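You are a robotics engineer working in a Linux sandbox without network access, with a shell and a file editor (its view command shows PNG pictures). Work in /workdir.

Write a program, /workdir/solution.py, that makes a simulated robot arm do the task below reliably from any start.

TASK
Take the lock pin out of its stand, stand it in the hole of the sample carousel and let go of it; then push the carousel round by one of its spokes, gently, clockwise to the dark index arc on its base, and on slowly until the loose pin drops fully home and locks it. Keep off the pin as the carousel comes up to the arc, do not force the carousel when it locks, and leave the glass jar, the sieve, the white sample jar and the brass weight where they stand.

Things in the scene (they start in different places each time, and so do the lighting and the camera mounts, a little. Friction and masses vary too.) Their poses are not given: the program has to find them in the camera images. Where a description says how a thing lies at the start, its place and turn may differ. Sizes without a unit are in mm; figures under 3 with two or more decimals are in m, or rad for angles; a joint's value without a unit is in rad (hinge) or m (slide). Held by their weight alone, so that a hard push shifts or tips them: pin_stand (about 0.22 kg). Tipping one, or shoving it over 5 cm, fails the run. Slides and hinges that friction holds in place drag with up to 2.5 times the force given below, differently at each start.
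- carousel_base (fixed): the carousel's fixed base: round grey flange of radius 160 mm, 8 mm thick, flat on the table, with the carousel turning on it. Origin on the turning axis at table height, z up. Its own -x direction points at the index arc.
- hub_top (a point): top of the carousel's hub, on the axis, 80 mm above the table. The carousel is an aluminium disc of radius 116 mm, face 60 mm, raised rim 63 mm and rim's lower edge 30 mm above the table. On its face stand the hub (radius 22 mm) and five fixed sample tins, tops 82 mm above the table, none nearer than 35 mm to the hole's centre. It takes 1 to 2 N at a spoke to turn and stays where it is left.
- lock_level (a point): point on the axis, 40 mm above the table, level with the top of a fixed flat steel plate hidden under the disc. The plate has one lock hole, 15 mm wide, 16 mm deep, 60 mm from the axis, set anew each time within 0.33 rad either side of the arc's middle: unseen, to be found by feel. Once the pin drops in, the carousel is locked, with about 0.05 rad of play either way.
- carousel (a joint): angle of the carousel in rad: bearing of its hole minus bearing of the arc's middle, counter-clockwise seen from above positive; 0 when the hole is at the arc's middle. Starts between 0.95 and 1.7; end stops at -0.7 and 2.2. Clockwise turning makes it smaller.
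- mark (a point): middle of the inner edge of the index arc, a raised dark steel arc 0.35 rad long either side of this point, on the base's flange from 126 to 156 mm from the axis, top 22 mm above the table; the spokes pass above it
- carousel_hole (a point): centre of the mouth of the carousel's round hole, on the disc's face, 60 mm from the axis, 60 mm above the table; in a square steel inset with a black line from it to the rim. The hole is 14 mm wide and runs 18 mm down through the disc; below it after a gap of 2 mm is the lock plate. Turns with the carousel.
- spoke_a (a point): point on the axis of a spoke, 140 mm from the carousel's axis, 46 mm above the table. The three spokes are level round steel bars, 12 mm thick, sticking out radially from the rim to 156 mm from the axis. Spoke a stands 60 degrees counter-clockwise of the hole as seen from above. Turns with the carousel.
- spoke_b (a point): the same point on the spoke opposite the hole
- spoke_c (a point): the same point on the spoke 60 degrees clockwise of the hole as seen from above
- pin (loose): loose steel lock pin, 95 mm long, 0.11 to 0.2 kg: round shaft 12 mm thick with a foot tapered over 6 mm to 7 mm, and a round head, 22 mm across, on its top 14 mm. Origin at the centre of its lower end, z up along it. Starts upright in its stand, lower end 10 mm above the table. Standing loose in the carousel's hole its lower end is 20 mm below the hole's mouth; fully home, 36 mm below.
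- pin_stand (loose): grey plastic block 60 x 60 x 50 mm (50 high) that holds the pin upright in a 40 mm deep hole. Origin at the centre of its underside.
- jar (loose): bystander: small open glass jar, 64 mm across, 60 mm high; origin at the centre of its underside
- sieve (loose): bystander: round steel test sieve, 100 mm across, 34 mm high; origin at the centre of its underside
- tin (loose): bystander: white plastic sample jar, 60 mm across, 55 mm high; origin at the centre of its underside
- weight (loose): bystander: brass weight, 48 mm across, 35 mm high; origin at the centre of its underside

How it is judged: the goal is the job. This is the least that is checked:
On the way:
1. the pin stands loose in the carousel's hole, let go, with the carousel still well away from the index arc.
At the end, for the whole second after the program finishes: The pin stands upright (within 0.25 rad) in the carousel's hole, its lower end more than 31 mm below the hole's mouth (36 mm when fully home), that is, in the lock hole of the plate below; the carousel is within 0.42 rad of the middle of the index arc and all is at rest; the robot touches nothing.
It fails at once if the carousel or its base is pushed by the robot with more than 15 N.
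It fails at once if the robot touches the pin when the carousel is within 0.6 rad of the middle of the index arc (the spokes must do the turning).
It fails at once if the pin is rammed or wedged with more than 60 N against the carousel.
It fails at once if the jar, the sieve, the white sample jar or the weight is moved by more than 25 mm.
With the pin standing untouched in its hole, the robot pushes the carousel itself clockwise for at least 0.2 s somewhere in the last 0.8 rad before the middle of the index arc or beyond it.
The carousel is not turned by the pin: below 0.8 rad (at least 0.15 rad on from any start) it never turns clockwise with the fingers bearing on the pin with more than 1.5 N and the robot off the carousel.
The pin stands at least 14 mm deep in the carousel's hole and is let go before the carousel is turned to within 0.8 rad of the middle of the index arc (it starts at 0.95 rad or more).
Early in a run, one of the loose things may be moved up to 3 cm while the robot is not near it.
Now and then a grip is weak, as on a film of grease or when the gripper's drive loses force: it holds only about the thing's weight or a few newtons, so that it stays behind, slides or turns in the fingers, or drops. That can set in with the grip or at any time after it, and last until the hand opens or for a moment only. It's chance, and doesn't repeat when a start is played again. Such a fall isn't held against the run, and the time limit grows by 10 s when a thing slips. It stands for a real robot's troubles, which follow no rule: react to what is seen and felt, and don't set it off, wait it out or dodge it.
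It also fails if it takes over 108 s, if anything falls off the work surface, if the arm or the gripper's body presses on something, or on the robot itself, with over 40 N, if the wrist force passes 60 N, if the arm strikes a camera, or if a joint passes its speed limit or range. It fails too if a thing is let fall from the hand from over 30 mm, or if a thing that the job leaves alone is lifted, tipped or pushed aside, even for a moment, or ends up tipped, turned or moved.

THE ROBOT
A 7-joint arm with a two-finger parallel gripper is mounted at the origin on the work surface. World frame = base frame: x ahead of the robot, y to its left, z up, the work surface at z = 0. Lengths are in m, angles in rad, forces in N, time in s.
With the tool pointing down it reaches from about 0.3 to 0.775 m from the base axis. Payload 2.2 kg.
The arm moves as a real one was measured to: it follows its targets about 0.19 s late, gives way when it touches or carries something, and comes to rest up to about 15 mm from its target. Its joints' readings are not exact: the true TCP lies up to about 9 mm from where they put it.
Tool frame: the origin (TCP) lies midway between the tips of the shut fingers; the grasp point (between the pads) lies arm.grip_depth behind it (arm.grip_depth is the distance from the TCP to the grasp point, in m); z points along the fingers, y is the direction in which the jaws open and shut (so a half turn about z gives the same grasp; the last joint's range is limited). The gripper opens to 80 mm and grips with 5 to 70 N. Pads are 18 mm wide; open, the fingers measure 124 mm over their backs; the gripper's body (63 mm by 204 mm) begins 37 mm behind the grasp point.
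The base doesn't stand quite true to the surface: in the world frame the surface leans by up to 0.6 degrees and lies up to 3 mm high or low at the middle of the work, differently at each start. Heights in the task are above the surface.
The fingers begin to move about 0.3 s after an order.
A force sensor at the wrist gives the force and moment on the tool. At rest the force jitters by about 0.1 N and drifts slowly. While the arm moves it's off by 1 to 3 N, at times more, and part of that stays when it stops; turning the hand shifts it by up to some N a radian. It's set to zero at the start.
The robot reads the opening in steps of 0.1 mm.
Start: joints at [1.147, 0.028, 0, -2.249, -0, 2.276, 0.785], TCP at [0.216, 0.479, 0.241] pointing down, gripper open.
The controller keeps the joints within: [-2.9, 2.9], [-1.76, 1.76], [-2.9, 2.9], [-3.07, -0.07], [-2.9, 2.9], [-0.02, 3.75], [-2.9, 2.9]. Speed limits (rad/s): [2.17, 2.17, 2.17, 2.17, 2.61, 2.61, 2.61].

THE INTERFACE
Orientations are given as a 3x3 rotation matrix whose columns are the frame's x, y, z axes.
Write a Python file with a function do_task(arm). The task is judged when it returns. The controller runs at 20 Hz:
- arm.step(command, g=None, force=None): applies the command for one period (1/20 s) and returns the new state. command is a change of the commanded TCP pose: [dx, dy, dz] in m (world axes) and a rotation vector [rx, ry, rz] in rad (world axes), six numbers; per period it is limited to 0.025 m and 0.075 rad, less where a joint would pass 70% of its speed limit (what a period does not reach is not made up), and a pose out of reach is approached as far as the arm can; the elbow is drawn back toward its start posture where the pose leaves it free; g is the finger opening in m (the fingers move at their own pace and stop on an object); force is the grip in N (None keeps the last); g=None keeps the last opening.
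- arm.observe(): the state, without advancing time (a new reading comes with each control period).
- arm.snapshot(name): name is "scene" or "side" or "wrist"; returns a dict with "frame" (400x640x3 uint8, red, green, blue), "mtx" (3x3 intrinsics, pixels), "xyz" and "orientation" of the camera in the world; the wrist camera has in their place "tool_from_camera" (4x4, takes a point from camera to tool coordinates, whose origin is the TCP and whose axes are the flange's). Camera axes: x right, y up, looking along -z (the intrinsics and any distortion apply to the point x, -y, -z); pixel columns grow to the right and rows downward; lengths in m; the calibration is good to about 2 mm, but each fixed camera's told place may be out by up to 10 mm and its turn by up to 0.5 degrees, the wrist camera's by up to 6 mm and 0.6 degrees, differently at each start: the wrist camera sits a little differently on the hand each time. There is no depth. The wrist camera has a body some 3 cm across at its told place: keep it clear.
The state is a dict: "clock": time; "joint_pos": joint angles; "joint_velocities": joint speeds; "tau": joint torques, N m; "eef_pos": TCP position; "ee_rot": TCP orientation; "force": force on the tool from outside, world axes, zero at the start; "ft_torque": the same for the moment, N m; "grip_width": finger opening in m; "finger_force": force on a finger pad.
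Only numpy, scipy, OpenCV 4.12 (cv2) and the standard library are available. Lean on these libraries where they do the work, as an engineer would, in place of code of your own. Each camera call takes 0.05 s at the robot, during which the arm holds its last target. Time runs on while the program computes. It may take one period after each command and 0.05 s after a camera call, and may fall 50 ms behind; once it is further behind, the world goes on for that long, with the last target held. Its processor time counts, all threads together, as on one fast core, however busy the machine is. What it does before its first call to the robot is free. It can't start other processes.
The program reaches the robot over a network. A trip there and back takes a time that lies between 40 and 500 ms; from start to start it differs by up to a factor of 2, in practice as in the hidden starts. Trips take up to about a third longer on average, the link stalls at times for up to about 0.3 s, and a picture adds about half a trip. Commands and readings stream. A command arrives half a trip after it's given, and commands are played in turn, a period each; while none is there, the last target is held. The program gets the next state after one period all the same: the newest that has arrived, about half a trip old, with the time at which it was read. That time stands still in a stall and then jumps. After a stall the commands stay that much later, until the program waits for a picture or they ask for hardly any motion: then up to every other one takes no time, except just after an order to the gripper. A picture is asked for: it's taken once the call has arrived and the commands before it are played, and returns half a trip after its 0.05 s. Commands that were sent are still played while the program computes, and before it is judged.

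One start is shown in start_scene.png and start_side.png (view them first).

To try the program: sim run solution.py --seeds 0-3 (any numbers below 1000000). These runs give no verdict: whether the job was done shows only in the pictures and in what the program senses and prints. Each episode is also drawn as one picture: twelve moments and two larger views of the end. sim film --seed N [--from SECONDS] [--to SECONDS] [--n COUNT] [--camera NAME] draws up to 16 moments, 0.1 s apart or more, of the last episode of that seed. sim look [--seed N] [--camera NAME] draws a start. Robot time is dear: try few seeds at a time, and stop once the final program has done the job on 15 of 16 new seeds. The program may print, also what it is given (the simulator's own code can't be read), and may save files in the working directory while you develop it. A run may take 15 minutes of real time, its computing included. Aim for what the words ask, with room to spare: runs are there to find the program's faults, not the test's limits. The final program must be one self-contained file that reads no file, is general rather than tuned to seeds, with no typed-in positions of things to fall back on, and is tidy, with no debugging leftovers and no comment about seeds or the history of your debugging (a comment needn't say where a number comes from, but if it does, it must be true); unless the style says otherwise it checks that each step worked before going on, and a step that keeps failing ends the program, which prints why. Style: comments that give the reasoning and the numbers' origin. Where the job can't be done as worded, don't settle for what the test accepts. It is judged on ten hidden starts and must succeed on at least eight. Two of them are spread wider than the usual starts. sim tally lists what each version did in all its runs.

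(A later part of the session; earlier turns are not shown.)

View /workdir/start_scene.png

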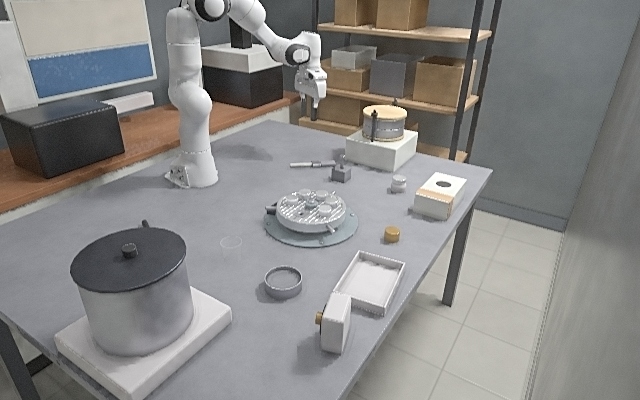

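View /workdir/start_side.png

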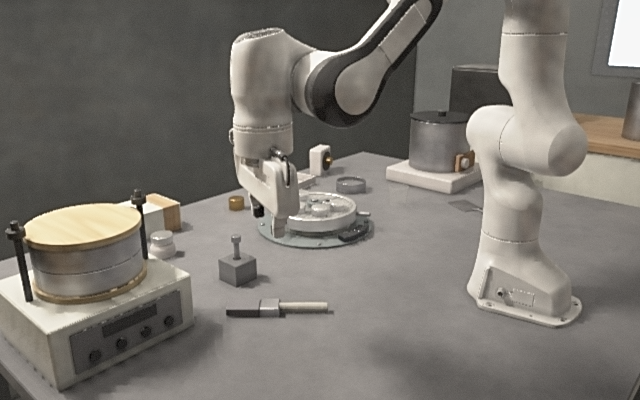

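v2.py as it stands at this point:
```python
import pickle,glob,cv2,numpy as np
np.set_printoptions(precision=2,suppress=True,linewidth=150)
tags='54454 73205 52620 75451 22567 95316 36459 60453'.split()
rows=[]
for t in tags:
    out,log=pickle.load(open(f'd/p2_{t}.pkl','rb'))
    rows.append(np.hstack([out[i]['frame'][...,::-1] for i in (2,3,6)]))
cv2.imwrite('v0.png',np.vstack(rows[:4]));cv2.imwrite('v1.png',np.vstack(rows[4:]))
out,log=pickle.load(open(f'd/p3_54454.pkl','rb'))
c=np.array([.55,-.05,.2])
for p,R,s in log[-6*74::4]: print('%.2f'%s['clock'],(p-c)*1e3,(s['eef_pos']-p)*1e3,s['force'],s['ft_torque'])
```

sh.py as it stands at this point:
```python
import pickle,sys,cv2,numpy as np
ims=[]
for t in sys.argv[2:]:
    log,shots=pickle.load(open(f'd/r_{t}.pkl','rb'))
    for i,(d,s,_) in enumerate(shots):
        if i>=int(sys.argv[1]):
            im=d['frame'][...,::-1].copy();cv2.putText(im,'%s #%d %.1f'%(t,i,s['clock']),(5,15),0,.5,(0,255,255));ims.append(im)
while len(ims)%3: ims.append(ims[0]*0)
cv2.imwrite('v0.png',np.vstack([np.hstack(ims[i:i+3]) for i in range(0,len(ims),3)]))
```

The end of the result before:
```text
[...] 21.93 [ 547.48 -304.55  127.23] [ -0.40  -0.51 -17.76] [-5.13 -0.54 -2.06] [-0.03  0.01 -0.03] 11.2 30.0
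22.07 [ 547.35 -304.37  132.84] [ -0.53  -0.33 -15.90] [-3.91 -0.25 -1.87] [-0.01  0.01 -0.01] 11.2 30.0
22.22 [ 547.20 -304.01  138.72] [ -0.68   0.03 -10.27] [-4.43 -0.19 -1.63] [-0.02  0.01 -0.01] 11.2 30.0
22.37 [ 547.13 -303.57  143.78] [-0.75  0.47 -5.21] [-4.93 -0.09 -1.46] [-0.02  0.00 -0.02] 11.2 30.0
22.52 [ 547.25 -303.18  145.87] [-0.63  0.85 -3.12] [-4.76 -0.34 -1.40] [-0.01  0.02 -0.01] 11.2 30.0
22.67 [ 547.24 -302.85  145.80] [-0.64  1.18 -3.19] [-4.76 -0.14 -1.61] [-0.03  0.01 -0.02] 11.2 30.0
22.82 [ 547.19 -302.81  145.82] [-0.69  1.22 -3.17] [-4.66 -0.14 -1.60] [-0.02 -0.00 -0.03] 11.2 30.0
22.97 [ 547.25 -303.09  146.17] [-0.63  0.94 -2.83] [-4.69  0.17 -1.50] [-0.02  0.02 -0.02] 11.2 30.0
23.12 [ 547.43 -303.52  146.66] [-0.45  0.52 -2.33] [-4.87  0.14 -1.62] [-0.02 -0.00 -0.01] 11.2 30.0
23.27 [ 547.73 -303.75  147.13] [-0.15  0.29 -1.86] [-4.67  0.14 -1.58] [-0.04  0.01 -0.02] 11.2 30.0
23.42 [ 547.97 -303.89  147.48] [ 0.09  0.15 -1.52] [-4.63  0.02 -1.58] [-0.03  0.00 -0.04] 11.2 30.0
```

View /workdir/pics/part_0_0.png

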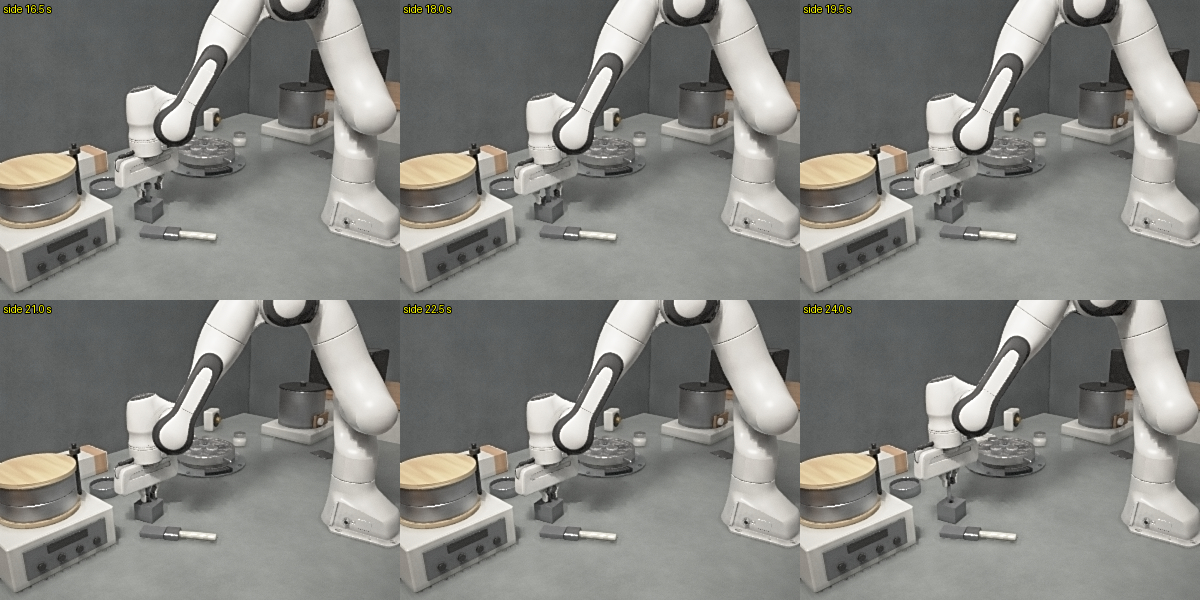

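```bash
cd /workdir; cat > solution.py <<'E'
"""Stand the lock pin in the carousel's hole and turn the carousel until the pin drops home.

Everything is measured with the wrist camera, by fitting the known outlines of the parts to
picture edges, and measured again from close by just before it is touched. The errors of the
joint readings are then nearly the same for the look and for the move, and drop out.
Units are m, rad, N and s. Poses are in the frame that the joint readings give.
"""
import cv2
import numpy as np
from scipy.optimize import least_squares
from scipy.spatial.transform import Rotation

cv2.setNumThreads(1)

DT = 0.05
UP = np.array([0.0, 0.0, 1.0])

# From the task's description.
FACE_Z, RIM_Z, TIN_Z, ARC_Z, SPOKE_Z, PLATE_Z = 0.060, 0.063, 0.082, 0.022, 0.046, 0.040
RIM_R, FLANGE_R, HOLE_AT, HOLE_R = 0.116, 0.160, 0.060, 0.007
ARC_HALF, LOCK_SPREAD, LOCK_DEPTH = 0.35, 0.33, 0.016
STAND_Z, STAND_HALF = 0.050, 0.030
PIN_LENGTH, SHAFT_R, TAPER, HEAD_R = 0.095, 0.006, 0.006, 0.011
HEAD_IN_STAND_Z = 0.010 + PIN_LENGTH
HEAD_LOOSE_Z = PLATE_Z + PIN_LENGTH
HEAD_HOME_Z = HEAD_LOOSE_Z - LOCK_DEPTH

# The carousel's pattern, measured in wrist pictures; bearings count from the hole.
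RIM_INNER_R, TIN_AT, TIN_R = 0.106, 0.068, 0.021
TIN_BEARINGS = np.radians([75.0, 127.5, 180.0, -127.5, -75.0])

# The pads take the shaft just under the head, where they have their whole length on it. The
# head's top then lies between 32 mm behind the TCP (18 mm of pad + 14 mm of head) and about
# 39 mm (where the palm was felt to meet it); aim for the middle.
HEAD_IN_HAND = 0.035
GRIP_FORCE = 30.0

# Fingertips 10 mm under the spoke's axis put it mid-pad and clear the arc by 14 mm. At 146 mm
# out, the 18 mm pads are wholly on the spoke and the hand's body is outside the rim.
PUSH_Z, PUSH_AT = SPOKE_Z - 0.010, 0.146
PUSH_GAP = 0.034  # the 12 mm spoke goes between the jaws with 11 mm to spare either side
CLEAR_Z = 0.175  # TCP height that clears the standing pin by 40 mm, and a carried pin the tins by 33


class Failure(Exception):
    """A step that cannot be made to work; ends the program."""


def radial(bearing):
    a = np.asarray(bearing, float)
    return np.stack([np.cos(a), np.sin(a), np.zeros_like(a)], -1)


def bearing_of(v):
    return np.arctan2(v[1], v[0])


def wrap(angle):
    return (angle + np.pi) % (2 * np.pi) - np.pi


def hand(yaw, pitch=0.0):
    """Tool pointing down, its x axis (the camera's side) at bearing `yaw`, tipped forward by `pitch`."""
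    return Rotation.from_euler("yz", [-pitch, yaw]).as_matrix() @ np.diag([1.0, -1.0, -1.0])


def difference(a, b):
    """Pose a minus pose b: shift and rotation vector in world axes."""
    return np.r_[a[0] - b[0], Rotation.from_matrix(a[1] @ b[1].T).as_rotvec()]


def displaced(pose, by):
    return pose[0] + by[:3], Rotation.from_rotvec(by[3:]).as_matrix() @ pose[1]


# ---------------------------------------------------------------------------------------------
# Seeing. An outline is an array of edge points, each row a position and the edge's direction.

class View:
    """A wrist picture and the camera pose it was taken from."""

    def __init__(self, shot, pose, mount_shift):
        self.mtx, self.mount = np.array(shot["mtx"]), np.array(shot["tool_from_camera"])
        self.image = cv2.GaussianBlur(shot["frame"].astype(np.float32), (0, 0), 0.8)
        self.tcp, self.tool = pose
        self.axes = self.tool @ self.mount[:3, :3] @ np.diag([1.0, -1.0, -1.0])
        self.shift_mount(mount_shift)

    def shift_mount(self, shift):
        self.eye = self.tcp + self.tool @ (self.mount[:3, 3] + shift)

    def from_tool(self, outline):
        return np.hstack([self.tcp + outline[:, :3] @ self.tool.T, outline[:, 3:] @ self.tool.T])

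    def project(self, points):
        p = (points - self.eye) @ self.axes @ self.mtx.T
        return p[..., :2] / p[..., 2:]

    def footprint(self, z):
        """Opposite corners of the box round what the picture covers of the level z."""
        h, w = self.image.shape[:2]
        rays = np.array([[0, 0, 1], [w, 0, 1], [0, h, 1], [w, h, 1]]) @ np.linalg.inv(self.mtx).T @ self.axes.T
        corners = self.eye + rays * (z - self.eye[2]) / rays[:, 2:]
        return corners.min(0), corners.max(0)

    def sample(self, pixels):
        """Colours at an array of pixel positions; NaN outside the picture."""
        grid = pixels.reshape(-1, pixels.shape[-2], 2).astype(np.float32)
        colours = cv2.remap(self.image, grid, None, cv2.INTER_LINEAR,
                            borderMode=cv2.BORDER_CONSTANT, borderValue=(np.nan,) * 3)
        return colours.reshape(pixels.shape[:-1] + (3,))

    def brightness(self, points):
        return self.sample(self.project(points)).mean(-1)

    def contrast(self, outline, offsets):
        """The outline's pixels, their normals, and the colour change per pixel at offsets along these."""
        uv = self.project(outline[:, :3])
        along = self.project(outline[:, :3] + 1e-4 * outline[:, 3:]) - uv
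        along /= np.linalg.norm(along, axis=1, keepdims=True)
        normal = along[:, ::-1] * [1, -1]
        n, t = normal[:, None], along[:, None]
        at = uv[:, None] + n * np.asarray(offsets, float)[:, None]
        # Averaging along the edge suppresses noise, and brush marks that cross it.
        change = np.mean([self.sample(at + k * t + n / 2) - self.sample(at + k * t - n / 2)
                          for k in (-1.5, 0, 1.5)], 0)
        return uv, normal, np.sqrt(np.mean(change ** 2, -1))


def circle(centre, radius, n, start=0.0, stop=2 * np.pi):
    a = start + (stop - start) * (np.arange(n) + 0.5) / n
    return np.hstack([centre + radius * radial(a), radial(a + np.pi / 2)])


def segment(a, b, n):
    share = (np.arange(n)[:, None] + 0.5) / n
    return np.hstack([a + share * (b - a), np.tile((b - a) / np.linalg.norm(b - a), (n, 1))])


def square(centre, half, yaw, n):
    corners = centre + half * np.sqrt(2) * radial(yaw + np.pi / 4 + np.pi / 2 * np.arange(5))
    return np.vstack([segment(a, b, n) for a, b in zip(corners, corners[1:])])


def fit_outline(views, outline, start, spread, reaches=(8, 5, 3, 2)):
    """Move outline(x, view) onto the nearest edges, looking ever fewer pixels away for them.

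    `spread` is how far each parameter may be from `start`. Returns the parameters and the share
    of the outline's visible points that end within a pixel of an edge.
    """
    start = x = np.array(start, float)
    spread = np.array(spread, float)
    for reach in reaches:
        offsets = np.arange(-reach, reach + 0.01, 0.25)
        matches, visible = [], 0
        for view in views:
            uv, normal, c = view.contrast(outline(x, view), offsets)
            seen = np.isfinite(c).all(1)
            c = np.nan_to_num(c)
            # Under one grey level per pixel, a peak is noise.
            peak = (c[:, 1:-1] >= c[:, :-2]) & (c[:, 1:-1] > c[:, 2:]) & (c[:, 1:-1] > 1.0)
            merit = peak * (np.sqrt(c) * np.exp(-0.5 * (offsets / reach) ** 2))[:, 1:-1]
            target = uv + normal * offsets[1 + merit.argmax(1), None]
            matches.append((view, seen & peak.any(1), target, normal))
            visible += max(seen.sum(), len(seen) / 3)

        def misfit(p):
            return np.concatenate([np.sum((view.project(outline(p, view)[:, :3]) - target) * normal, 1)[found]
                                   for view, found, target, normal in matches])

        x = least_squares(lambda p: np.r_[misfit(p), (p - start) / spread], x, x_scale=spread,
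                          loss="cauchy", f_scale=reach / 4, max_nfev=6).x
    return x, np.sum(abs(misfit(x)) < 1.0) / visible


class Plan:
    """A picture laid out on a level plane, where a flat outline has its true shape and size."""

    def __init__(self, view, z, lo, hi, cell):
        xs, ys = np.arange(lo[0], hi[0], cell), np.arange(lo[1], hi[1], cell)
        self.cell, self.points = cell, np.stack(np.broadcast_arrays(xs[None], ys[:, None], z), -1)
        plan = view.sample(view.project(self.points))
        gx, gy = (np.nan_to_num(cv2.Sobel(plan, cv2.CV_32F, *d, scale=1 / 8)) for d in ((1, 0), (0, 1)))
        xx, yy, xy = (gx * gx).mean(2), (gy * gy).mean(2), (gx * gy).mean(2)
        # Edge direction as a doubled angle, with its strength saturating at 1.5 grey levels a
        # cell: grey on grey then counts like a highlight, whichever side is the brighter.
        self.field = [cv2.GaussianBlur(f / (xx + yy + 1.5 ** 2), (0, 0), 0.7) for f in (yy - xx, -2 * xy)]

    def match(self, outline):
        """How well the outline, given about the origin, agrees with the edges round each cell (1 at best)."""
        cells = np.rint(outline[:, :2] / self.cell).astype(int)
        r = abs(cells).max()
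        angle = 2 * np.arctan2(outline[:, 4], outline[:, 3])
        score = 0
        for field, weight in zip(self.field, (np.cos(angle), np.sin(angle))):
            kernel = np.zeros((2 * r + 1, 2 * r + 1), np.float32)
            np.add.at(kernel, (cells[:, 1] + r, cells[:, 0] + r), weight / len(weight))
            score = score + cv2.filter2D(field, -1, kernel, borderType=cv2.BORDER_CONSTANT)
        return score


def peak_of(score):
    return np.unravel_index(score.argmax(), score.shape)


def find_mount_shift(views, opening):
    """How far the camera sits from its told place, from where it sees the open black pads."""
    grey = np.median([view.image[270:].mean(2) for view in views], 0)  # the median clears the background
    columns, rows = [], []
    for outward in (np.arange(0, 200), np.arange(540, 340, -1)):  # towards the gap, from either side
        window = grey[:, outward]
        threshold = 0.6 * np.median(window[:, 150:]) + 0.4 * np.percentile(window[:, :150], 5)
        dark = cv2.morphologyEx((window < threshold).astype(np.uint8), cv2.MORPH_OPEN, np.ones((5, 5)))
        count, labels, stats, _ = cv2.connectedComponentsWithStats(dark)
        if count < 2:
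            return None
        pad = labels == 1 + stats[1:, cv2.CC_STAT_AREA].argmax()
        inner = np.nonzero(pad.any(0))[0].max()
        if not 26 <= inner < len(outward) - 1:
            return None
        columns.append(outward[inner:inner + 2].mean())
        rows.append(269.5 + np.median(pad[:, inner - 26:inner - 12].argmax(0)))
    # The points of the tool that make these edges, from the mean over several mountings: the
    # pad faces' far corners, and the tips' edges on the camera's side.
    half, view = opening / 2, views[0]
    marks = np.array([[-0.0088, -half, 0], [-0.0088, half, 0], [0.0065, -half - 0.008, 0], [0.0065, half + 0.008, 0]])

    def misfit(shift):
        uv = view.project(view.tcp + (marks - shift) @ view.tool.T)
        return np.r_[uv[:2, 0] - columns, uv[2:, 1] - rows]

    fit = least_squares(misfit, np.zeros(3), x_scale=1e-3)
    return fit.x if np.linalg.norm(fit.x) < 0.011 and abs(fit.fun).max() < 4 else None


# The carousel's state is (x, y, z of the base's origin, bearing of the hole).

def hole_of(carousel):
    return carousel[:3] + HOLE_AT * radial(carousel[3]) + FACE_Z * UP


def rim_outline(origin, _view=None):
    return np.vstack([circle(origin + RIM_Z * UP, r, 64) for r in (RIM_R, RIM_INNER_R)])


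def tins_outline(carousel):
    return np.vstack([circle(carousel[:3] + TIN_Z * UP + TIN_AT * radial(carousel[3] + b), TIN_R, 20)
                      for b in TIN_BEARINGS])


def carousel_outline(carousel, _view=None):
    return np.vstack([rim_outline(carousel[:3]), tins_outline(carousel)])


def refit_carousel(views, carousel):
    return fit_outline(views, carousel_outline, carousel, [0.01, 0.01, 0.005, 0.05], (14, 8, 5, 3, 2))


def find_carousel(view):
    """The carousel and the fit's quality: its centre from the rim, its turn from the tins."""
    plan = Plan(view, RIM_Z, *view.footprint(RIM_Z), 0.002)
    score = plan.match(np.vstack([circle(0 * UP, r, 180) for r in (RIM_R, RIM_INNER_R)]))
    origin, _ = fit_outline([view], rim_outline, plan.points[peak_of(score)] - RIM_Z * UP, [0.01] * 3)
    bearings = np.arange(0, 2 * np.pi, 0.02)
    plan = Plan(view, origin[2] + TIN_Z, origin - 0.1, origin + 0.1, 0.002)
    tin = cv2.dilate(plan.match(circle(0 * UP, TIN_R, 64)), np.ones((2, 2)))
    cells = np.rint((0.1 + TIN_AT * radial(bearings[:, None] + TIN_BEARINGS)) / plan.cell).astype(int)
    bearing = bearings[tin[cells[..., 1], cells[..., 0]].sum(1).argmax()]
    return fit_outline([view], carousel_outline, np.r_[origin, bearing], [0.01, 0.01, 0.01, 0.1], (4, 3, 2))


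def find_arc(views, carousel):
    """Bearing of the index arc's middle, or None: the dark stretch of the ring that it lies on."""
    step = 0.01
    bearings = carousel[3] - np.arange(0.2, 2.45, step)  # the carousel starts at 0.95 to 1.7
    ring = carousel[:3] + ARC_Z * UP + np.arange(0.136, 0.154, 0.002)[:, None, None] * radial(bearings)
    # The darkest of several views, because in any one of them the arc may glare.
    level = np.log(np.fmin.reduce([np.median(view.brightness(ring), 0) for view in views]) + 5)
    level = np.nan_to_num(level, nan=np.nanmedian(level))
    half, side = round(ARC_HALF / step), 12
    ends = np.r_[np.ones(side), -np.ones(side), np.zeros(2 * (half - side) + 1), -np.ones(side), np.ones(side)]
    body = np.r_[np.zeros(side), np.ones(2 * half + 1), np.zeros(side)]
    darkness = np.percentile(level, 65) - np.convolve(level, body / body.sum(), "same")
    score = darkness + np.convolve(level, ends / (2 * side), "same")
    score[abs(carousel[3] - bearings - 1.325) > 0.45] = -np.inf
    return bearings[score.argmax()] if score.max() > 0.25 else None


def find_hole(view, carousel):
    """The hole's mouth, or None: the dark round spot near where the carousel's pattern puts it."""
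    near, cell = hole_of(carousel), 0.00025
    d = np.arange(-72, 73) * cell
    points = near + np.stack(np.broadcast_arrays(d[None], d[:, None], 0.0), -1)
    grey = view.brightness(points).astype(np.float32)
    # Clipped at the inset's own grey, so that glints on the mouth's edge do not pull.
    grey = np.fmin(grey, np.nanmedian(grey))
    r = np.hypot(d[None, 24:-24], d[24:-24, None])
    score = cv2.matchTemplate(grey, (r > HOLE_R + 0.0005).astype(np.float32), cv2.TM_CCOEFF_NORMED,
                              mask=(r < 0.012).astype(np.float32))
    i, j = peak_of(np.nan_to_num(score))
    return points[i + 48, j + 48] if score[i, j] > 0.6 else None


# The stand's state is (x, y, z of its origin, yaw, x and y by which the pin's head leans off centre).

def head_of(stand):
    return stand[:3] + np.r_[stand[4:6], HEAD_IN_STAND_Z]


def stand_outline(stand, _view=None):
    return np.vstack([square(stand[:3] + STAND_Z * UP, STAND_HALF, stand[3], 20), circle(head_of(stand), HEAD_R, 48)])


def find_stand(view, carousel, box):
    """The best match in the box for a square top with a round head above it: (score, stand)."""
    level = carousel[2]
    top, head = (Plan(view, level + z, *box, 0.002) for z in (STAND_Z, HEAD_IN_STAND_Z))
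    yaws = np.arange(0, np.pi / 2, np.pi / 30)
    squares = np.array([top.match(square(0 * UP, STAND_HALF, yaw, 28)) for yaw in yaws])
    heads = head.match(circle(0 * UP, HEAD_R, 36))
    score = squares.max(0) + 0.5 * cv2.dilate(heads, np.ones((5, 5)))  # the pin may lean two cells
    score[np.linalg.norm((top.points - carousel[:3])[..., :2], axis=-1) < FLANGE_R + STAND_HALF / 2] = 0
    cell = peak_of(score)
    lean = (head.points - top.points[cell])[..., :2]
    lean = lean[peak_of(np.where(abs(lean).max(-1) < 0.005, heads, -1))]
    return score[cell], np.r_[top.points[cell] - STAND_Z * UP, yaws[squares[:, cell[0], cell[1]].argmax()], lean]


def held_pin_outline(tip, view):
    """Outline of the last 30 mm of the held pin, whose tip is given in tool coordinates."""
    end = tip - TAPER * UP  # the camera looks down along the shaft, which hides the taper
    to_eye = (view.eye - view.tcp) @ view.tool - end
    middle, half = bearing_of(to_eye), np.arccos(SHAFT_R / np.linalg.norm(to_eye[:2]))
    sides = end + SHAFT_R * radial([middle - half, middle + half])
    return view.from_tool(np.vstack([circle(end, SHAFT_R, 24, middle - half, middle + half)]
                                    + [segment(p, p - 0.03 * UP, 12) for p in sides]))


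def find_held_tip(views, length):
    """Tip of the held pin in tool coordinates, and the fit's quality; `length` sticks out of the hand."""
    tips = [np.array([x, y, length]) for x in np.arange(-0.012, 0.0121, 0.0005) for y in np.arange(-0.002, 0.0021, 0.0005)]
    score = 0
    for view in views:
        base = held_pin_outline(length * UP, view)
        moves = np.c_[(np.array(tips) - length * UP) @ view.tool.T, np.zeros((len(tips), 3))]
        c = view.contrast((base + moves[:, None]).reshape(-1, 6), [0])[2]
        score = score + np.minimum(np.nan_to_num(c), 5).reshape(len(tips), -1).mean(1)
    xy, quality = fit_outline(views, lambda p, view: held_pin_outline(np.r_[p, length], view),
                              tips[score.argmax()][:2], [0.001, 0.001], (2.5, 2))
    return np.r_[xy, length], quality


def find_standing_head(views, carousel):
    """Top of the head of the pin in the carousel, and how well it matches in all the views."""
    hole, best = hole_of(carousel), (None, -np.inf)
    for z in carousel[2] + np.arange(HEAD_HOME_Z - 0.008, HEAD_LOOSE_Z + 0.015, 0.002):
        plans = [Plan(view, z, hole - 0.028, hole + 0.028, 0.0007) for view in views]
        score = np.mean([plan.match(circle(0 * UP, HEAD_R, 96)) for plan in plans], 0)
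        if score.max() > best[1]:
            best = plans[0].points[peak_of(score)], score.max()
    return best


# ---------------------------------------------------------------------------------------------
# Moving

class Robot:
    """Follows a goal pose to about a millimetre, in spite of the arm's friction, sag and delay.

    The arm acts like a spring (K_HAND at the flange plus K_JOINT) that pulls on joints with dry
    friction; these three were fitted to recorded slow moves. The command leads the goal by the
    stretch that overcomes the friction, and a slow trim takes out what is left.
    """

    # Link lengths and twists (a, d, alpha) of a Panda; they reproduce the arm's TCP readings.
    LINKS = [(0, 0.333, 0), (0, 0, -np.pi / 2), (0, 0.316, np.pi / 2), (0.0825, 0, np.pi / 2),
             (-0.0825, 0.384, -np.pi / 2), (0, 0, np.pi / 2), (0.088, 0, np.pi / 2)]
    FLANGE = 0.107
    K_HAND = np.repeat([450.0, 17.0], 3)
    K_JOINT = np.diag([29.0, 22.0, 36.0, 18.0, 25.0, 18.0, 7.0])
    FRICTION = 0.9 * np.array([0.85, 1.08, 0.6, 0.73, 0.55, 0.55, 0.27])  # a tenth short, so as not to hunt
    TRIM_LIMIT = np.repeat([0.015, 0.06], 3)

    def __init__(self, arm):
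        self.arm, self.state = arm, arm.observe()
        self.goal = self.aim = self.sent = self.pose
        self.yaw, self.pitch = bearing_of(self.goal[1][:, 0]), 0.0
        self.trim, self.sliding = np.zeros(6), np.zeros(7)
        self.history = [(-np.inf, self.goal, self.aim)]
        self.readings = [self.state]
        self.mount_shift = np.zeros(3)
        # A picture takes one and a half trips and 0.05 s. The least of three leaves out stalls.
        clocks = []
        for _ in range(4):
            self.look()
            clocks.append(self.state["clock"])
        self.trip = float(np.clip((np.diff(clocks).min() - 0.05) / 1.5, 0.04, 0.5))
        self.lag = self.trip + 0.22  # from a command to the reading that shows it

    @property
    def pose(self):
        return np.array(self.state["eef_pos"]), np.array(self.state["ee_rot"])

    def force(self, n=3):
        return np.mean([s["force"] for s in self.readings[-n:]], 0)

    def look(self):
        shot = self.arm.snapshot("wrist")
        self.state = self.arm.observe()
        return View(shot, self.pose, self.mount_shift)

    def _jacobians(self):
        """Jacobians of the TCP and of the flange."""
        t, frames = np.eye(4), []
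        for (a, d, alpha), q in zip(self.LINKS, self.state["joint_pos"]):
            ca, sa, c, s = np.cos(alpha), np.sin(alpha), np.cos(q), np.sin(q)
            t = t @ [[c, -s, 0, a], [s * ca, c * ca, -sa, -d * sa], [s * sa, c * sa, ca, d * ca], [0, 0, 0, 1]]
            frames.append(t[:3, 2:].T)
        axes, origins = np.swapaxes(frames, 0, 1)
        return [np.vstack([np.cross(axes, point - origins).T, axes.T])
                for point in (self.pose[0], origins[-1] + self.FLANGE * axes[-1])]

    def _past(self, age):
        """Goal and aim as they were `age` before the present reading."""
        return next(h for h in reversed(self.history) if h[0] <= self.state["clock"] - age)[1:]

    def _update_trim(self):
        travel = difference(self._past(self.lag - 0.15)[0], self._past(self.lag + 0.15)[0]) / 0.3
        change = difference(self._past(self.lag)[1], self.pose) - self.trim
        for part, still, fast in ((slice(0, 3), 0.003, 0.08), (slice(3, 6), 0.02, 0.4)):
            rate = np.linalg.norm(travel[part])
            if rate > fast:
                return
            if rate > still:  # along the way, an error cannot be told from delay
                change[part] -= travel[part] * (change[part] @ travel[part]) / rate ** 2
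        self.trim = np.clip(self.trim + 0.12 * change, -self.TRIM_LIMIT, self.TRIM_LIMIT)

    def tick(self, pos=None, yaw=None, pitch=None, trim=True, **grip):
        """One control period. Pass trim=False in contact, where the arm should give way."""
        self.state = self.arm.observe()
        self.yaw, self.pitch = self.yaw if yaw is None else yaw, self.pitch if pitch is None else pitch
        self.goal = self.goal[0] if pos is None else pos, hand(self.yaw, self.pitch)
        if trim and self.state["clock"] > self.history[-1][0]:
            self._update_trim()
        aim = displaced(self.goal, self.trim)
        tcp, flange = self._jacobians()
        # A joint's friction is taken to swing round over 3 mrad of wanted motion.
        self.sliding = np.clip(self.sliding + np.linalg.pinv(tcp) @ difference(aim, self.aim) / 0.0015, -1, 1)
        lead = tcp @ np.linalg.solve(flange.T * self.K_HAND @ flange + self.K_JOINT, self.FRICTION * self.sliding)
        step = difference(displaced(aim, lead), self.sent)
        step /= max(1, np.linalg.norm(step[:3]) / 0.022, np.linalg.norm(step[3:]) / 0.065)  # never get clipped
        self.aim, self.sent = aim, displaced(self.sent, step)
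        self.history.append((self.state["clock"], self.goal, aim))
        self.state = self.arm.step(step, **grip)
        self.readings.append(self.state)

    def wait(self, seconds, **options):
        for _ in range(round(seconds / DT)):
            self.tick(**options)

    def move(self, pos, yaw=None, pitch=None, speed=0.25, stop=None, **options):
        """Go straight to a pose. Returns False if stop() came true on the way."""
        start = np.r_[self.goal[0], self.yaw, self.pitch]
        way = np.r_[pos, self.yaw if yaw is None else yaw, self.pitch if pitch is None else pitch] - start
        cruise = max(np.linalg.norm(way[:3]) / speed, np.linalg.norm(way[3:]) / 1.0)
        ramp = np.clip(speed / 0.4, 0.2, 0.7)
        ticks = np.arange(int((cruise + ramp) / DT) + 1) + 0.5
        profile = np.minimum(np.minimum(ticks, ticks[::-1]) * DT / ramp, 1)
        for share in np.cumsum(profile) / profile.sum():
            here = start + share * way
            self.tick(here[:3], *here[3:], **options)
            if stop and stop():
                return False
        return True

    def settle(self, tolerance=0.001, patience=2.5, stop=None):
        """Wait until the arm has stayed on its goal for 0.2 s. Returns False if stop() came true."""
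        steady = 0
        for _ in range(round((patience + self.lag) / DT)):
            self.tick()
            if stop and stop():
                return False
            error = difference(self.pose, self.goal)
            close = np.linalg.norm(error[:3]) < tolerance and np.linalg.norm(error[3:]) < 10 * tolerance
            steady = steady + 1 if close else 0
            if steady == 4:
                break
        return True

    def look_from(self, pos, yaw=None, pitch=None, speed=0.25, tolerance=0.004, **grip):
        self.move(pos, yaw, pitch, speed, **grip)
        self.settle(tolerance, patience=1.5)
        return self.look()

    def rise(self, z, speed=0.1, **options):
        self.move(np.r_[self.goal[0][:2], z], speed=speed, **options)

    def upward_push(self, limit):
        """A stop condition: something pushes the tool up by `limit` more than it does now."""
        zero = self.force(5)[2]
        return lambda: self.force()[2] - zero > limit

    def grip(self, opening, force=None):
        """Order an opening and wait until the fingers have stopped. Returns the opening reached."""
        self.tick(trim=False, g=opening, force=force)
        self.wait(self.trip + 0.4, trim=False)
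        for _ in range(40):
            self.tick(trim=False)
            before = self.readings[-4]
            if self.state["clock"] > before["clock"] + 0.1 and abs(self.state["grip_width"] - before["grip_width"]) < 3e-4:
                break
        return self.state["grip_width"]

    def holds_shaft(self):
        return abs(self.state["grip_width"] - 2 * SHAFT_R) < 0.003


# ---------------------------------------------------------------------------------------------
# The job

def report(robot, text):
    print(f"{robot.state['clock']:5.1f} s  {text}")


def survey(robot):
    """Calibrate the camera's mount and find carousel, arc and stand from high above the table."""
    # Pitched by the camera's own tilt, the hand looks straight down on 0.8 x 0.5 m. The first
    # row of three pictures covers the middle of the arm's reach; the others go to its ends.
    views, carousel, arc, score, stand = [], None, None, 0.0, None
    for x, ys in ((0.48, (0.24, 0.0, -0.24)), (0.58, (-0.24, 0.0, 0.24)), (0.38, (0.28, 0.0, -0.28))):
        row = []
        for y in ys:
            robot.move([x, y, 0.42], 0.0, 0.34, speed=0.3)
            robot.wait(robot.lag + 0.2)
            row.append(robot.look())
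        views += row
        if not robot.mount_shift.any():
            shift = find_mount_shift(views, robot.state["grip_width"])
            if shift is None:
                continue
            robot.mount_shift = shift
            for view in views:
                view.shift_mount(shift)
        if carousel is None:
            found, quality = find_carousel(row[1])
            if quality < 0.75:  # true fits reach about 0.9
                continue
            carousel = found
        arc = find_arc(views, carousel)
        score, stand = max([(score, stand)] + [find_stand(view, carousel, view.footprint(STAND_Z)) for view in row[::2]],
                           key=lambda match: match[0])
        if arc is not None and score > 0.75:  # the stand scores about 1, other things up to about 0.6
            report(robot, f"survey {robot.mount_shift} {carousel} {quality:.2f} th {carousel[3] - arc:.2f} {stand} {score:.2f}")
            return carousel, arc, stand
    missing = ("fingertips" if not robot.mount_shift.any() else "carousel" if carousel is None
               else "index arc" if arc is None else "pin in its stand")
    raise Failure(f"cannot find the {missing} in the pictures")


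def take_pin(robot, carousel, stand):
    """Lift the pin out of its stand."""
    for _ in range(4):
        # Search afresh, 50 mm round (plus the outline's size): the stand may have been moved.
        far = robot.look_from(stand[:3] + CLEAR_Z * UP, 0.0, 0.0, speed=0.3, g=0.05)
        score, found = find_stand(far, carousel, (stand[:2] - 0.1, stand[:2] + 0.1))
        if score < 0.5:
            report(robot, f"the pin is not seen in its stand {score}")
            continue
        spread = [0.004, 0.004, 0.004, 0.1, 0.003, 0.003]
        stand, _ = fit_outline([far], stand_outline, found, spread)
        # A second picture from lower down gives the height by parallax.
        near = robot.look_from(head_of(stand) + 0.022 * UP, speed=0.08, tolerance=0.0015)
        stand, quality = fit_outline([far, near], stand_outline, stand, spread, (10, 6, 4, 3, 2))
        report(robot, f"stand {stand} {score:.2f} {quality:.2f}")
        if quality < 0.4:
            report(robot, "the stand's outline does not fit")
            continue
        grasp = head_of(stand) - HEAD_IN_HAND * UP
        grasp[:2] -= stand[4:6] * (HEAD_IN_HAND - robot.arm.grip_depth) / PIN_LENGTH  # the shaft leans less
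        touched = robot.upward_push(2.5)
        if not (robot.move(grasp, speed=0.035, stop=touched) and robot.settle(stop=touched)):
            at = robot.pose[0][2]
            report(robot, f"touched {1000 * (at - grasp[2]):.0f} mm above the grasp")
            if at > grasp[2] + 0.008:  # too early to be the palm on the head
                robot.rise(stand[2] + CLEAR_Z)
                continue
            robot.move(np.r_[grasp[:2], at + 0.003], speed=0.04)
            robot.settle()
        width = robot.grip(0.0, GRIP_FORCE)
        if abs(width - 2 * HEAD_R) < 0.003:
            report(robot, "the pads caught the head's edge; going lower")
            robot.grip(0.04)
            robot.rise(robot.pose[0][2] - 0.004, speed=0.02)
            robot.settle(stop=touched)
            robot.grip(0.0, GRIP_FORCE)
        if robot.holds_shaft():
            robot.rise(grasp[2] + 0.045, speed=0.04)  # slowly for the 40 mm of the stand's hole
            robot.rise(stand[2] + CLEAR_Z)
            robot.wait(robot.lag)
            if robot.holds_shaft():
                return
        report(robot, f"the pin is not in the hand {robot.state['grip_width']}")
        robot.grip(0.05)
        robot.rise(stand[2] + CLEAR_Z)
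    raise Failure("cannot take the pin out of its stand")


def stand_pin(robot, carousel):
    """Stand the held pin in the carousel's hole and let go. Returns the carousel as seen from close by."""
    length = PIN_LENGTH - HEAD_IN_HAND
    depth = FACE_Z - PLATE_Z
    for _ in range(5):
        far = robot.look_from(hole_of(carousel) + (CLEAR_Z - FACE_Z) * UP, speed=0.18)
        if not robot.holds_shaft():
            raise Failure("the pin has dropped out of the hand")
        carousel, _ = refit_carousel([far], carousel)
        # With the tip 30 mm up, the shaft does not yet hide the hole from the camera.
        near = robot.look_from(hole_of(carousel) + (length + 0.03) * UP, speed=0.06, tolerance=0.0015)
        carousel, q = refit_carousel([far, near], carousel)
        # The pin may have slid or turned in the fingers, so measure it here and at every try.
        tip, quality = find_held_tip([far, near], length)
        hole = find_hole(near, carousel)
        report(robot, f"{carousel} {q:.2f} tip {tip} {quality:.2f} hole {None if hole is None else hole - hole_of(carousel)}")
        if hole is None or quality < 0.4:
            report(robot, "the hole or the pin's tip is not clearly seen")
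            continue
        mouth = hole - robot.goal[1] @ tip  # where the TCP is when the tip is in the mouth
        touched = robot.upward_push(4.0)
        if robot.move(mouth + 0.008 * UP, speed=0.03, stop=touched) and robot.settle(0.0008, stop=touched):
            # The taper centres the pin, the arm giving way. Aiming 5 mm past the plate seats it
            # with 2 to 3 N whatever the height error.
            if robot.move(mouth - (depth + 0.005) * UP, speed=0.014, stop=touched, trim=False):
                robot.wait(robot.lag + 0.2, trim=False)
        reached = mouth[2] - robot.pose[0][2]
        report(robot, f"reached {reached:.4f} {robot.pose[0]-mouth} {robot.force()}")
        if reached > 0.014 and robot.holds_shaft():
            robot.move(robot.pose[0], speed=0.04, trim=False)  # unload it before letting go
            if robot.grip(0.07) < 0.06:
                raise Failure("the hand does not open")
            robot.rise(carousel[2] + CLEAR_Z)
            return carousel
        report(robot, f"the pin stopped {1000 * reached:.0f} mm into the hole; lifting it to look again")
        robot.rise(mouth[2] + 0.015, speed=0.04, trim=False)
    raise Failure("cannot get the pin into the carousel's hole")


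def inspect(robot, carousel):
    """Look down on the pin from two places. Returns the carousel and the height of the pin's top."""
    over = hole_of(carousel) + (CLEAR_Z + 0.02 - FACE_Z) * UP
    forward, sideways = radial(robot.yaw), radial(robot.yaw + np.pi / 2)
    for turn in (1, -1):
        views = [robot.look_from(over - 0.02 * forward + side * sideways, speed=0.15) for side in (-0.025 * turn, 0.025 * turn)]
        found, quality = refit_carousel(views, carousel)
        head, score = find_standing_head(views, found)
        report(robot, f"inspect {found} {quality:.2f} {head - hole_of(found)+FACE_Z*UP} {score:.2f}")
        if quality > 0.5 and score > 0.3:
            return found, head[2] - found[2]
        over = over + 0.03 * UP
    raise Failure("cannot see the pin standing in the carousel")


class Pusher:
    """Turns the carousel with a spoke between the open jaws. Angles are the carousel's, from the arc's middle."""

    # The pin begins to fall 0.07 rad before its hole and has 0.05 rad of play after it; the
    # rest of the margin is for the error of the arc's bearing.
    SEARCH = LOCK_SPREAD + 0.17
    SLACK = (PUSH_GAP / 2 - 0.006) / PUSH_AT  # turn of the hand from mid-gap to touching the spoke

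    def __init__(self, robot, carousel, arc):
        self.robot, self.origin = robot, carousel[:3]
        self.angle = wrap(carousel[3] - arc)
        # The hand lies along the rim, so that its body clears the tins, with the camera outward
        # or inward; inward, it is skewed 0.2 rad to keep the camera off the pin. Of the spokes
        # beside the hole and these ways round, take the nearest that the arm can follow through.
        options = []
        angles = np.linspace(-self.SEARCH - 0.1, max(self.angle, self.SEARCH) + 0.1, 12)
        for side in (-1, 1):
            spoke = wrap(arc) + side * np.pi / 3
            path = self.origin + PUSH_AT * radial(spoke + angles)
            for half_turns in range(-3, 4):
                facing = half_turns * np.pi - 0.2 * side * (half_turns % 2)
                last_joint = np.pi / 4 + np.arctan2(path[:, 1], path[:, 0]) - (spoke + angles + facing)
                reach = np.hypot(path[:, 0], path[:, 1])
                if abs(last_joint).max() < 2.65 and 0.32 < reach.min() and reach.max() < 0.74:
                    options.append((abs(spoke + self.angle + facing - robot.yaw), spoke, facing))
        if not options:
            raise Failure("no spoke is within the arm's reach all the way to the arc")
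        _, self.spoke, self.facing = min(options)

    def pose(self, angle, z=PUSH_Z):
        return self.origin + PUSH_AT * radial(self.spoke + angle) + z * UP, self.spoke + angle + self.facing

    def engage(self):
        """Lower the jaws over the spoke. Returns False if they land on something."""
        robot = self.robot
        robot.move(*self.pose(self.angle, CLEAR_Z), g=PUSH_GAP)
        robot.wait(robot.lag)  # the hand's body must be round before it comes down beside the pin
        robot.move(*self.pose(self.angle, SPOKE_Z + 0.025), speed=0.12)
        robot.settle(0.002)
        touched = robot.upward_push(3.5)
        return robot.move(*self.pose(self.angle), speed=0.025, stop=touched) and robot.settle(0.0015, stop=touched)

    def measured_angle(self):
        return wrap(bearing_of(self.robot.pose[0] - self.origin) - self.spoke)

    def sweep(self, sense):
        """Push (-1 clockwise, +1 back) to the end of the search. Returns True if the carousel locked."""
        robot = self.robot
        # After the lock the force grows by 0.45 N per mm commanded until the stop takes effect:
        # creep so that this is 3 N at most, even if the link stalls for 0.3 s.
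        creep = min(0.011, 0.0065 / (robot.trip + 0.4))
        zero = robot.force(6) @ robot.pose[1]
        begin, speed, drags = self.angle, 0.0, []
        while sense * (self.angle - sense * self.SLACK) < self.SEARCH:
            spoke_angle = self.angle - sense * self.SLACK
            free_run = spoke_angle > self.SEARCH + 0.03 and abs(self.angle - begin) > self.SLACK + 0.04
            speed += np.clip((0.03 if free_run else creep) - speed, -0.003, 0.002)
            self.angle += sense * speed * DT / PUSH_AT
            robot.tick(*self.pose(self.angle))
            ahead = sense * radial(self.spoke + self.measured_angle() + np.pi / 2)
            drag = -(robot.force() - robot.pose[1] @ zero) @ ahead
            drags.append(drag)
            if len(drags) % 10 == 0: report(robot, f"{spoke_angle:.3f} {self.measured_angle()-self.angle:.3f} {drag:.1f} {robot.force()} {robot.state['finger_force']:.1f}")
            usual = np.median(drags[-60:-10]) if abs(self.angle - begin) > 0.25 else np.inf
            if drag > min(usual + 3.0, 9.0):
                report(robot, f"stop {spoke_angle:.3f} {drag:.1f} {usual:.1f}")
                self.angle = self.measured_angle() - sense * self.SLACK
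                robot.tick(*self.pose(self.angle), trim=False)
                return True
        self.angle -= sense * self.SLACK
        robot.move(*self.pose(self.angle), speed=0.03, trim=False)
        return False

    def leave(self):
        self.robot.wait(self.robot.lag + 0.2, trim=False)
        self.robot.rise(self.origin[2] + SPOKE_Z + 0.02, speed=0.06, trim=False)
        self.robot.rise(self.origin[2] + CLEAR_Z + 0.02, speed=0.15)


def lock_carousel(robot, carousel, arc):
    """Turn the carousel until the pin is seen to be home."""
    sense = -1
    for _ in range(3):
        pusher = Pusher(robot, carousel, arc)
        report(robot, f"push {pusher.spoke:.2f} {pusher.facing:.2f} {pusher.angle:.2f}")
        if pusher.engage():
            locked = pusher.sweep(sense)
            sense = -1 if sense > 0 or pusher.angle > pusher.SEARCH else 1
        else:
            report(robot, "the fingers landed on something beside the spoke")
        pusher.leave()
        carousel, top = inspect(robot, np.r_[carousel[:3], arc + pusher.angle])
        if top < HEAD_HOME_Z + 0.005:
            return
        report(robot, f"the pin stands {1000 * (top - HEAD_HOME_Z):.0f} mm short of home")
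    raise Failure("the pin does not drop home")


def do_task(arm):
    robot = Robot(arm)
    try:
        carousel, arc, stand = survey(robot)
        take_pin(robot, carousel, stand)
        carousel = stand_pin(robot, carousel)
        carousel, top = inspect(robot, carousel)
        if top > HEAD_LOOSE_Z + 0.006:
            raise Failure("the pin stands too high in the carousel's hole")
        lock_carousel(robot, carousel, arc)
        report(robot, "done: the pin is home and the carousel locked")
    except Failure as failure:
        report(robot, f"giving up: {failure}")
E
cat > t2.py <<'E'
import pickle,time
from solution import *
np.set_printoptions(precision=4,suppress=True,linewidth=170)
tags='54454 73205 52620 75451 22567 95316 36459 60453'.split()
for t in tags:
    out,log=pickle.load(open(f'd/p2_{t}.pkl','rb'))
    vs=[View(out[i],(out[i]['state']['eef_pos'],out[i]['state']['ee_rot']),np.zeros(3)) for i in(2,3,6)]
    s=find_mount_shift(vs,.080475)
    for v in vs:v.shift_mount(s)
    cs=[find_carousel(v) for v in vs];c=cs[1][0]
    print(t,s,c,[(round(x[3],2),round(q,2)) for x,q in cs],c[3]-find_arc(vs,c),[find_stand(v,c,v.footprint(.05))[0] for v in vs])
ims=[]
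def draw(v,o,c0):
    u=v.project(c0).astype(int);im=cv2.resize(np.ascontiguousarray(v.image[u[1]-60:u[1]+90,u[0]-75:u[0]+75,::-1]),None,fx=4,fy=4,interpolation=cv2.INTER_CUBIC).clip(0,255).astype(np.uint8)
    for p in v.project(o[:,:3]): cv2.circle(im,tuple(((p-u+[75,60])*4+1.5).astype(int)),1,(0,0,255),-1)
    ims.append(im)
for t,st,c in(('58222',[.434,.37],[.6127,-.0655,0,4.0135]),('70556',[.55,-.31],[.576,-.0013,-.0028,4.95])):
    log,shots=pickle.load(open(f'd/r_{t}.pkl','rb'))
    V=[View(d,(s['eef_pos'],s['ee_rot']),m) for d,s,m in shots];c=np.array(c);st=np.array(st)
    sc,f=find_stand(V[5],c,(st-.1,st+.1));spread = [0.004, 0.004, 0.004, 0.1, 0.003, 0.003]
    x,q=fit_outline([V[5]],stand_outline,f,spread);print(sc,f,x,q)
    x,q=fit_outline(V[5:7],stand_outline,x,spread,(10,6,4,3,2));print(x,q)
    draw(V[6],stand_outline(x),x[:3]+.075*UP)
    c,q=refit_carousel([V[10]],c);print(c,q);c,q=refit_carousel(V[10:12],c);print(c,q)
    t0=time.time();tip,q=find_held_tip(V[10:12],.058);print(tip,q,time.time()-t0,[find_held_tip([v],.058) for v in V[9:13]])
    for v in V[10:12]:
        h=find_hole(v,c);print(h-hole_of(c));draw(v,np.vstack([circle(h,.0075,30),held_pin_outline(tip,v)]),h)
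cv2.imwrite('v0.png',np.vstack([np.hstack(ims[:3]),np.hstack(ims[3:])]))
E
python3 t2.py
```

View /workdir/v0.png

```text
54454 [ 0.0025 -0.0026  0.0018] [ 0.612  -0.0691  0.0021  4.0161] [(np.float64(4.01), np.float64(0.84)), (np.float64(4.02), np.float64(0.91)), (np.float64(4.02), np.float64(0.92))] 1.2200000000000006 [np.float32(1.0079974), np.float32(0.5376088), np.float32(0.5994245)]
73205 [0.0017 0.0035 0.0007] [ 0.5752 -0.0041 -0.0005  4.9535] [(np.float64(4.95), np.float64(0.9)), (np.float64(4.95), np.float64(0.94)), (np.float64(4.95), np.float64(0.86))] 1.2600000000000007 [np.float32(0.6123433), np.float32(0.6162461), np.float32(1.0328772)]
52620 [ 0.0035 -0.0013 -0.0007] [ 0.5682  0.0158 -0.0012  3.885 ] [(np.float64(3.88), np.float64(0.86)), (np.float64(3.88), np.float64(0.93)), (np.float64(3.96), np.float64(0.45))] 1.0000000000000004 [np.float32(1.1091291), np.float32(0.6484632), np.float32(0.54649764)]
75451 [-0.0014 -0.0011  0.0023] [ 0.5845 -0.1084 -0.002   4.7227] [(np.float64(4.71), np.float64(0.87)), (np.float64(4.72), np.float64(0.9)), (np.float64(4.73), np.float64(0.88))] 1.580000000000001 [np.float32(0.92351377), np.float32(0.5160197), np.float32(0.55681527)]
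22567 [-0.0016 -0.0008 -0.0049] [0.5687 0.1125 0.0011 4.3315] [(np.float64(4.33), np.float64(0.96)), (np.float64(4.33), np.float64(0.94)), (np.float64(2.17), np.float64(0.74))] 1.5500000000000012 [np.float32(0.5431574), np.float32(0.88927644), np.float32(0.94174224)]
95316 [-0.0048 -0.0021 -0.0032] [ 0.6007  0.0333 -0.0001  3.908 ] [(np.float64(3.9), np.float64(0.85)), (np.float64(3.91), np.float64(0.96)), (np.float64(3.91), np.float64(0.9))] 0.8800000000000008 [np.float32(0.5607351), np.float32(0.5967072), np.float32(0.88217884)]
36459 [-0.0009 -0.0026  0.0039] [0.5935 0.0669 0.0017 4.4772] [(np.float64(4.48), np.float64(0.93)), (np.float64(4.48), np.float64(0.95)), (np.float64(4.48), np.float64(0.88))] 1.540000000000001 [np.float32(0.58512557), np.float32(0.8264762), np.float32(1.0023971)]
60453 [-0.0008  0.0012  0.001 ] [0.5885 0.1325 0.0012 4.4236] [(np.float64(4.42), np.float64(0.9)), (np.float64(4.42), np.float64(0.91)), (np.float64(0.3), np.float64(0.48))] 1.5100000000000011 [np.float32(0.6356404), np.float32(0.92957526), np.float32(1.0285261)]
0.63071 [ 0.432   0.364   0.      0.2094 -0.002   0.004 ] [ 0.4297  0.3651 -0.006   0.2862 -0.0032  0.0016] 0.7578125
[ 0.4316  0.3657  0.0032  0.2843 -0.0014  0.0003] 0.6328125
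[ 0.6081 -0.0693  0.0027  4.0238] 0.6948051948051948
[ 0.6081 -0.069   0.0027  4.0223] 0.700374531835206
[ 0.0017 -0.0008  0.058 ] 0.625 0.050115108489990234 [(array([ 0.0013, -0.0005,  0.058 ]), np.float64(0.6666666666666666)), (array([ 0.0012, -0.001 ,  0.058 ]), np.float64(0.6875)), (array([ 0.0019, -0.0007,  0.058 ]), np.float64(0.7916666666666666)), (array([0.0092, 0.001 , 0.058 ]), np.float64(0.5833333333333334))]
[-0.0002 -0.0013  0.    ]
[-0.0005 -0.0003  0.    ]
0.68039143 [ 0.548  -0.306  -0.0028  1.3614  0.      0.004 ] [ 0.5459 -0.3059 -0.0097  1.3184 -0.0019  0.0034] 0.7421875
[ 0.5486 -0.305   0.0004  1.3134  0.0001  0.0007] 0.58984375
[ 0.5711 -0.003  -0.0007  4.9669] 0.6526315789473685
[ 0.5712 -0.0028 -0.0004  4.9675] 0.6438356164383562
[-0.0002 -0.0002  0.058 ] 0.8854166666666666 0.044173240661621094 [(array([-0.0002, -0.0001,  0.058 ]), np.float64(0.8958333333333334)), (array([-0.0002, -0.0002,  0.058 ]), np.float64(0.8541666666666666)), (array([-0.0002, -0.0001,  0.058 ]), np.float64(0.9166666666666666)), (array([ 0.0002, -0.    ,  0.058 ]), np.float64(0.9583333333333334))]
[-0.0005 -0.001   0.    ]
[-0.0005 -0.0003  0.    ]
```

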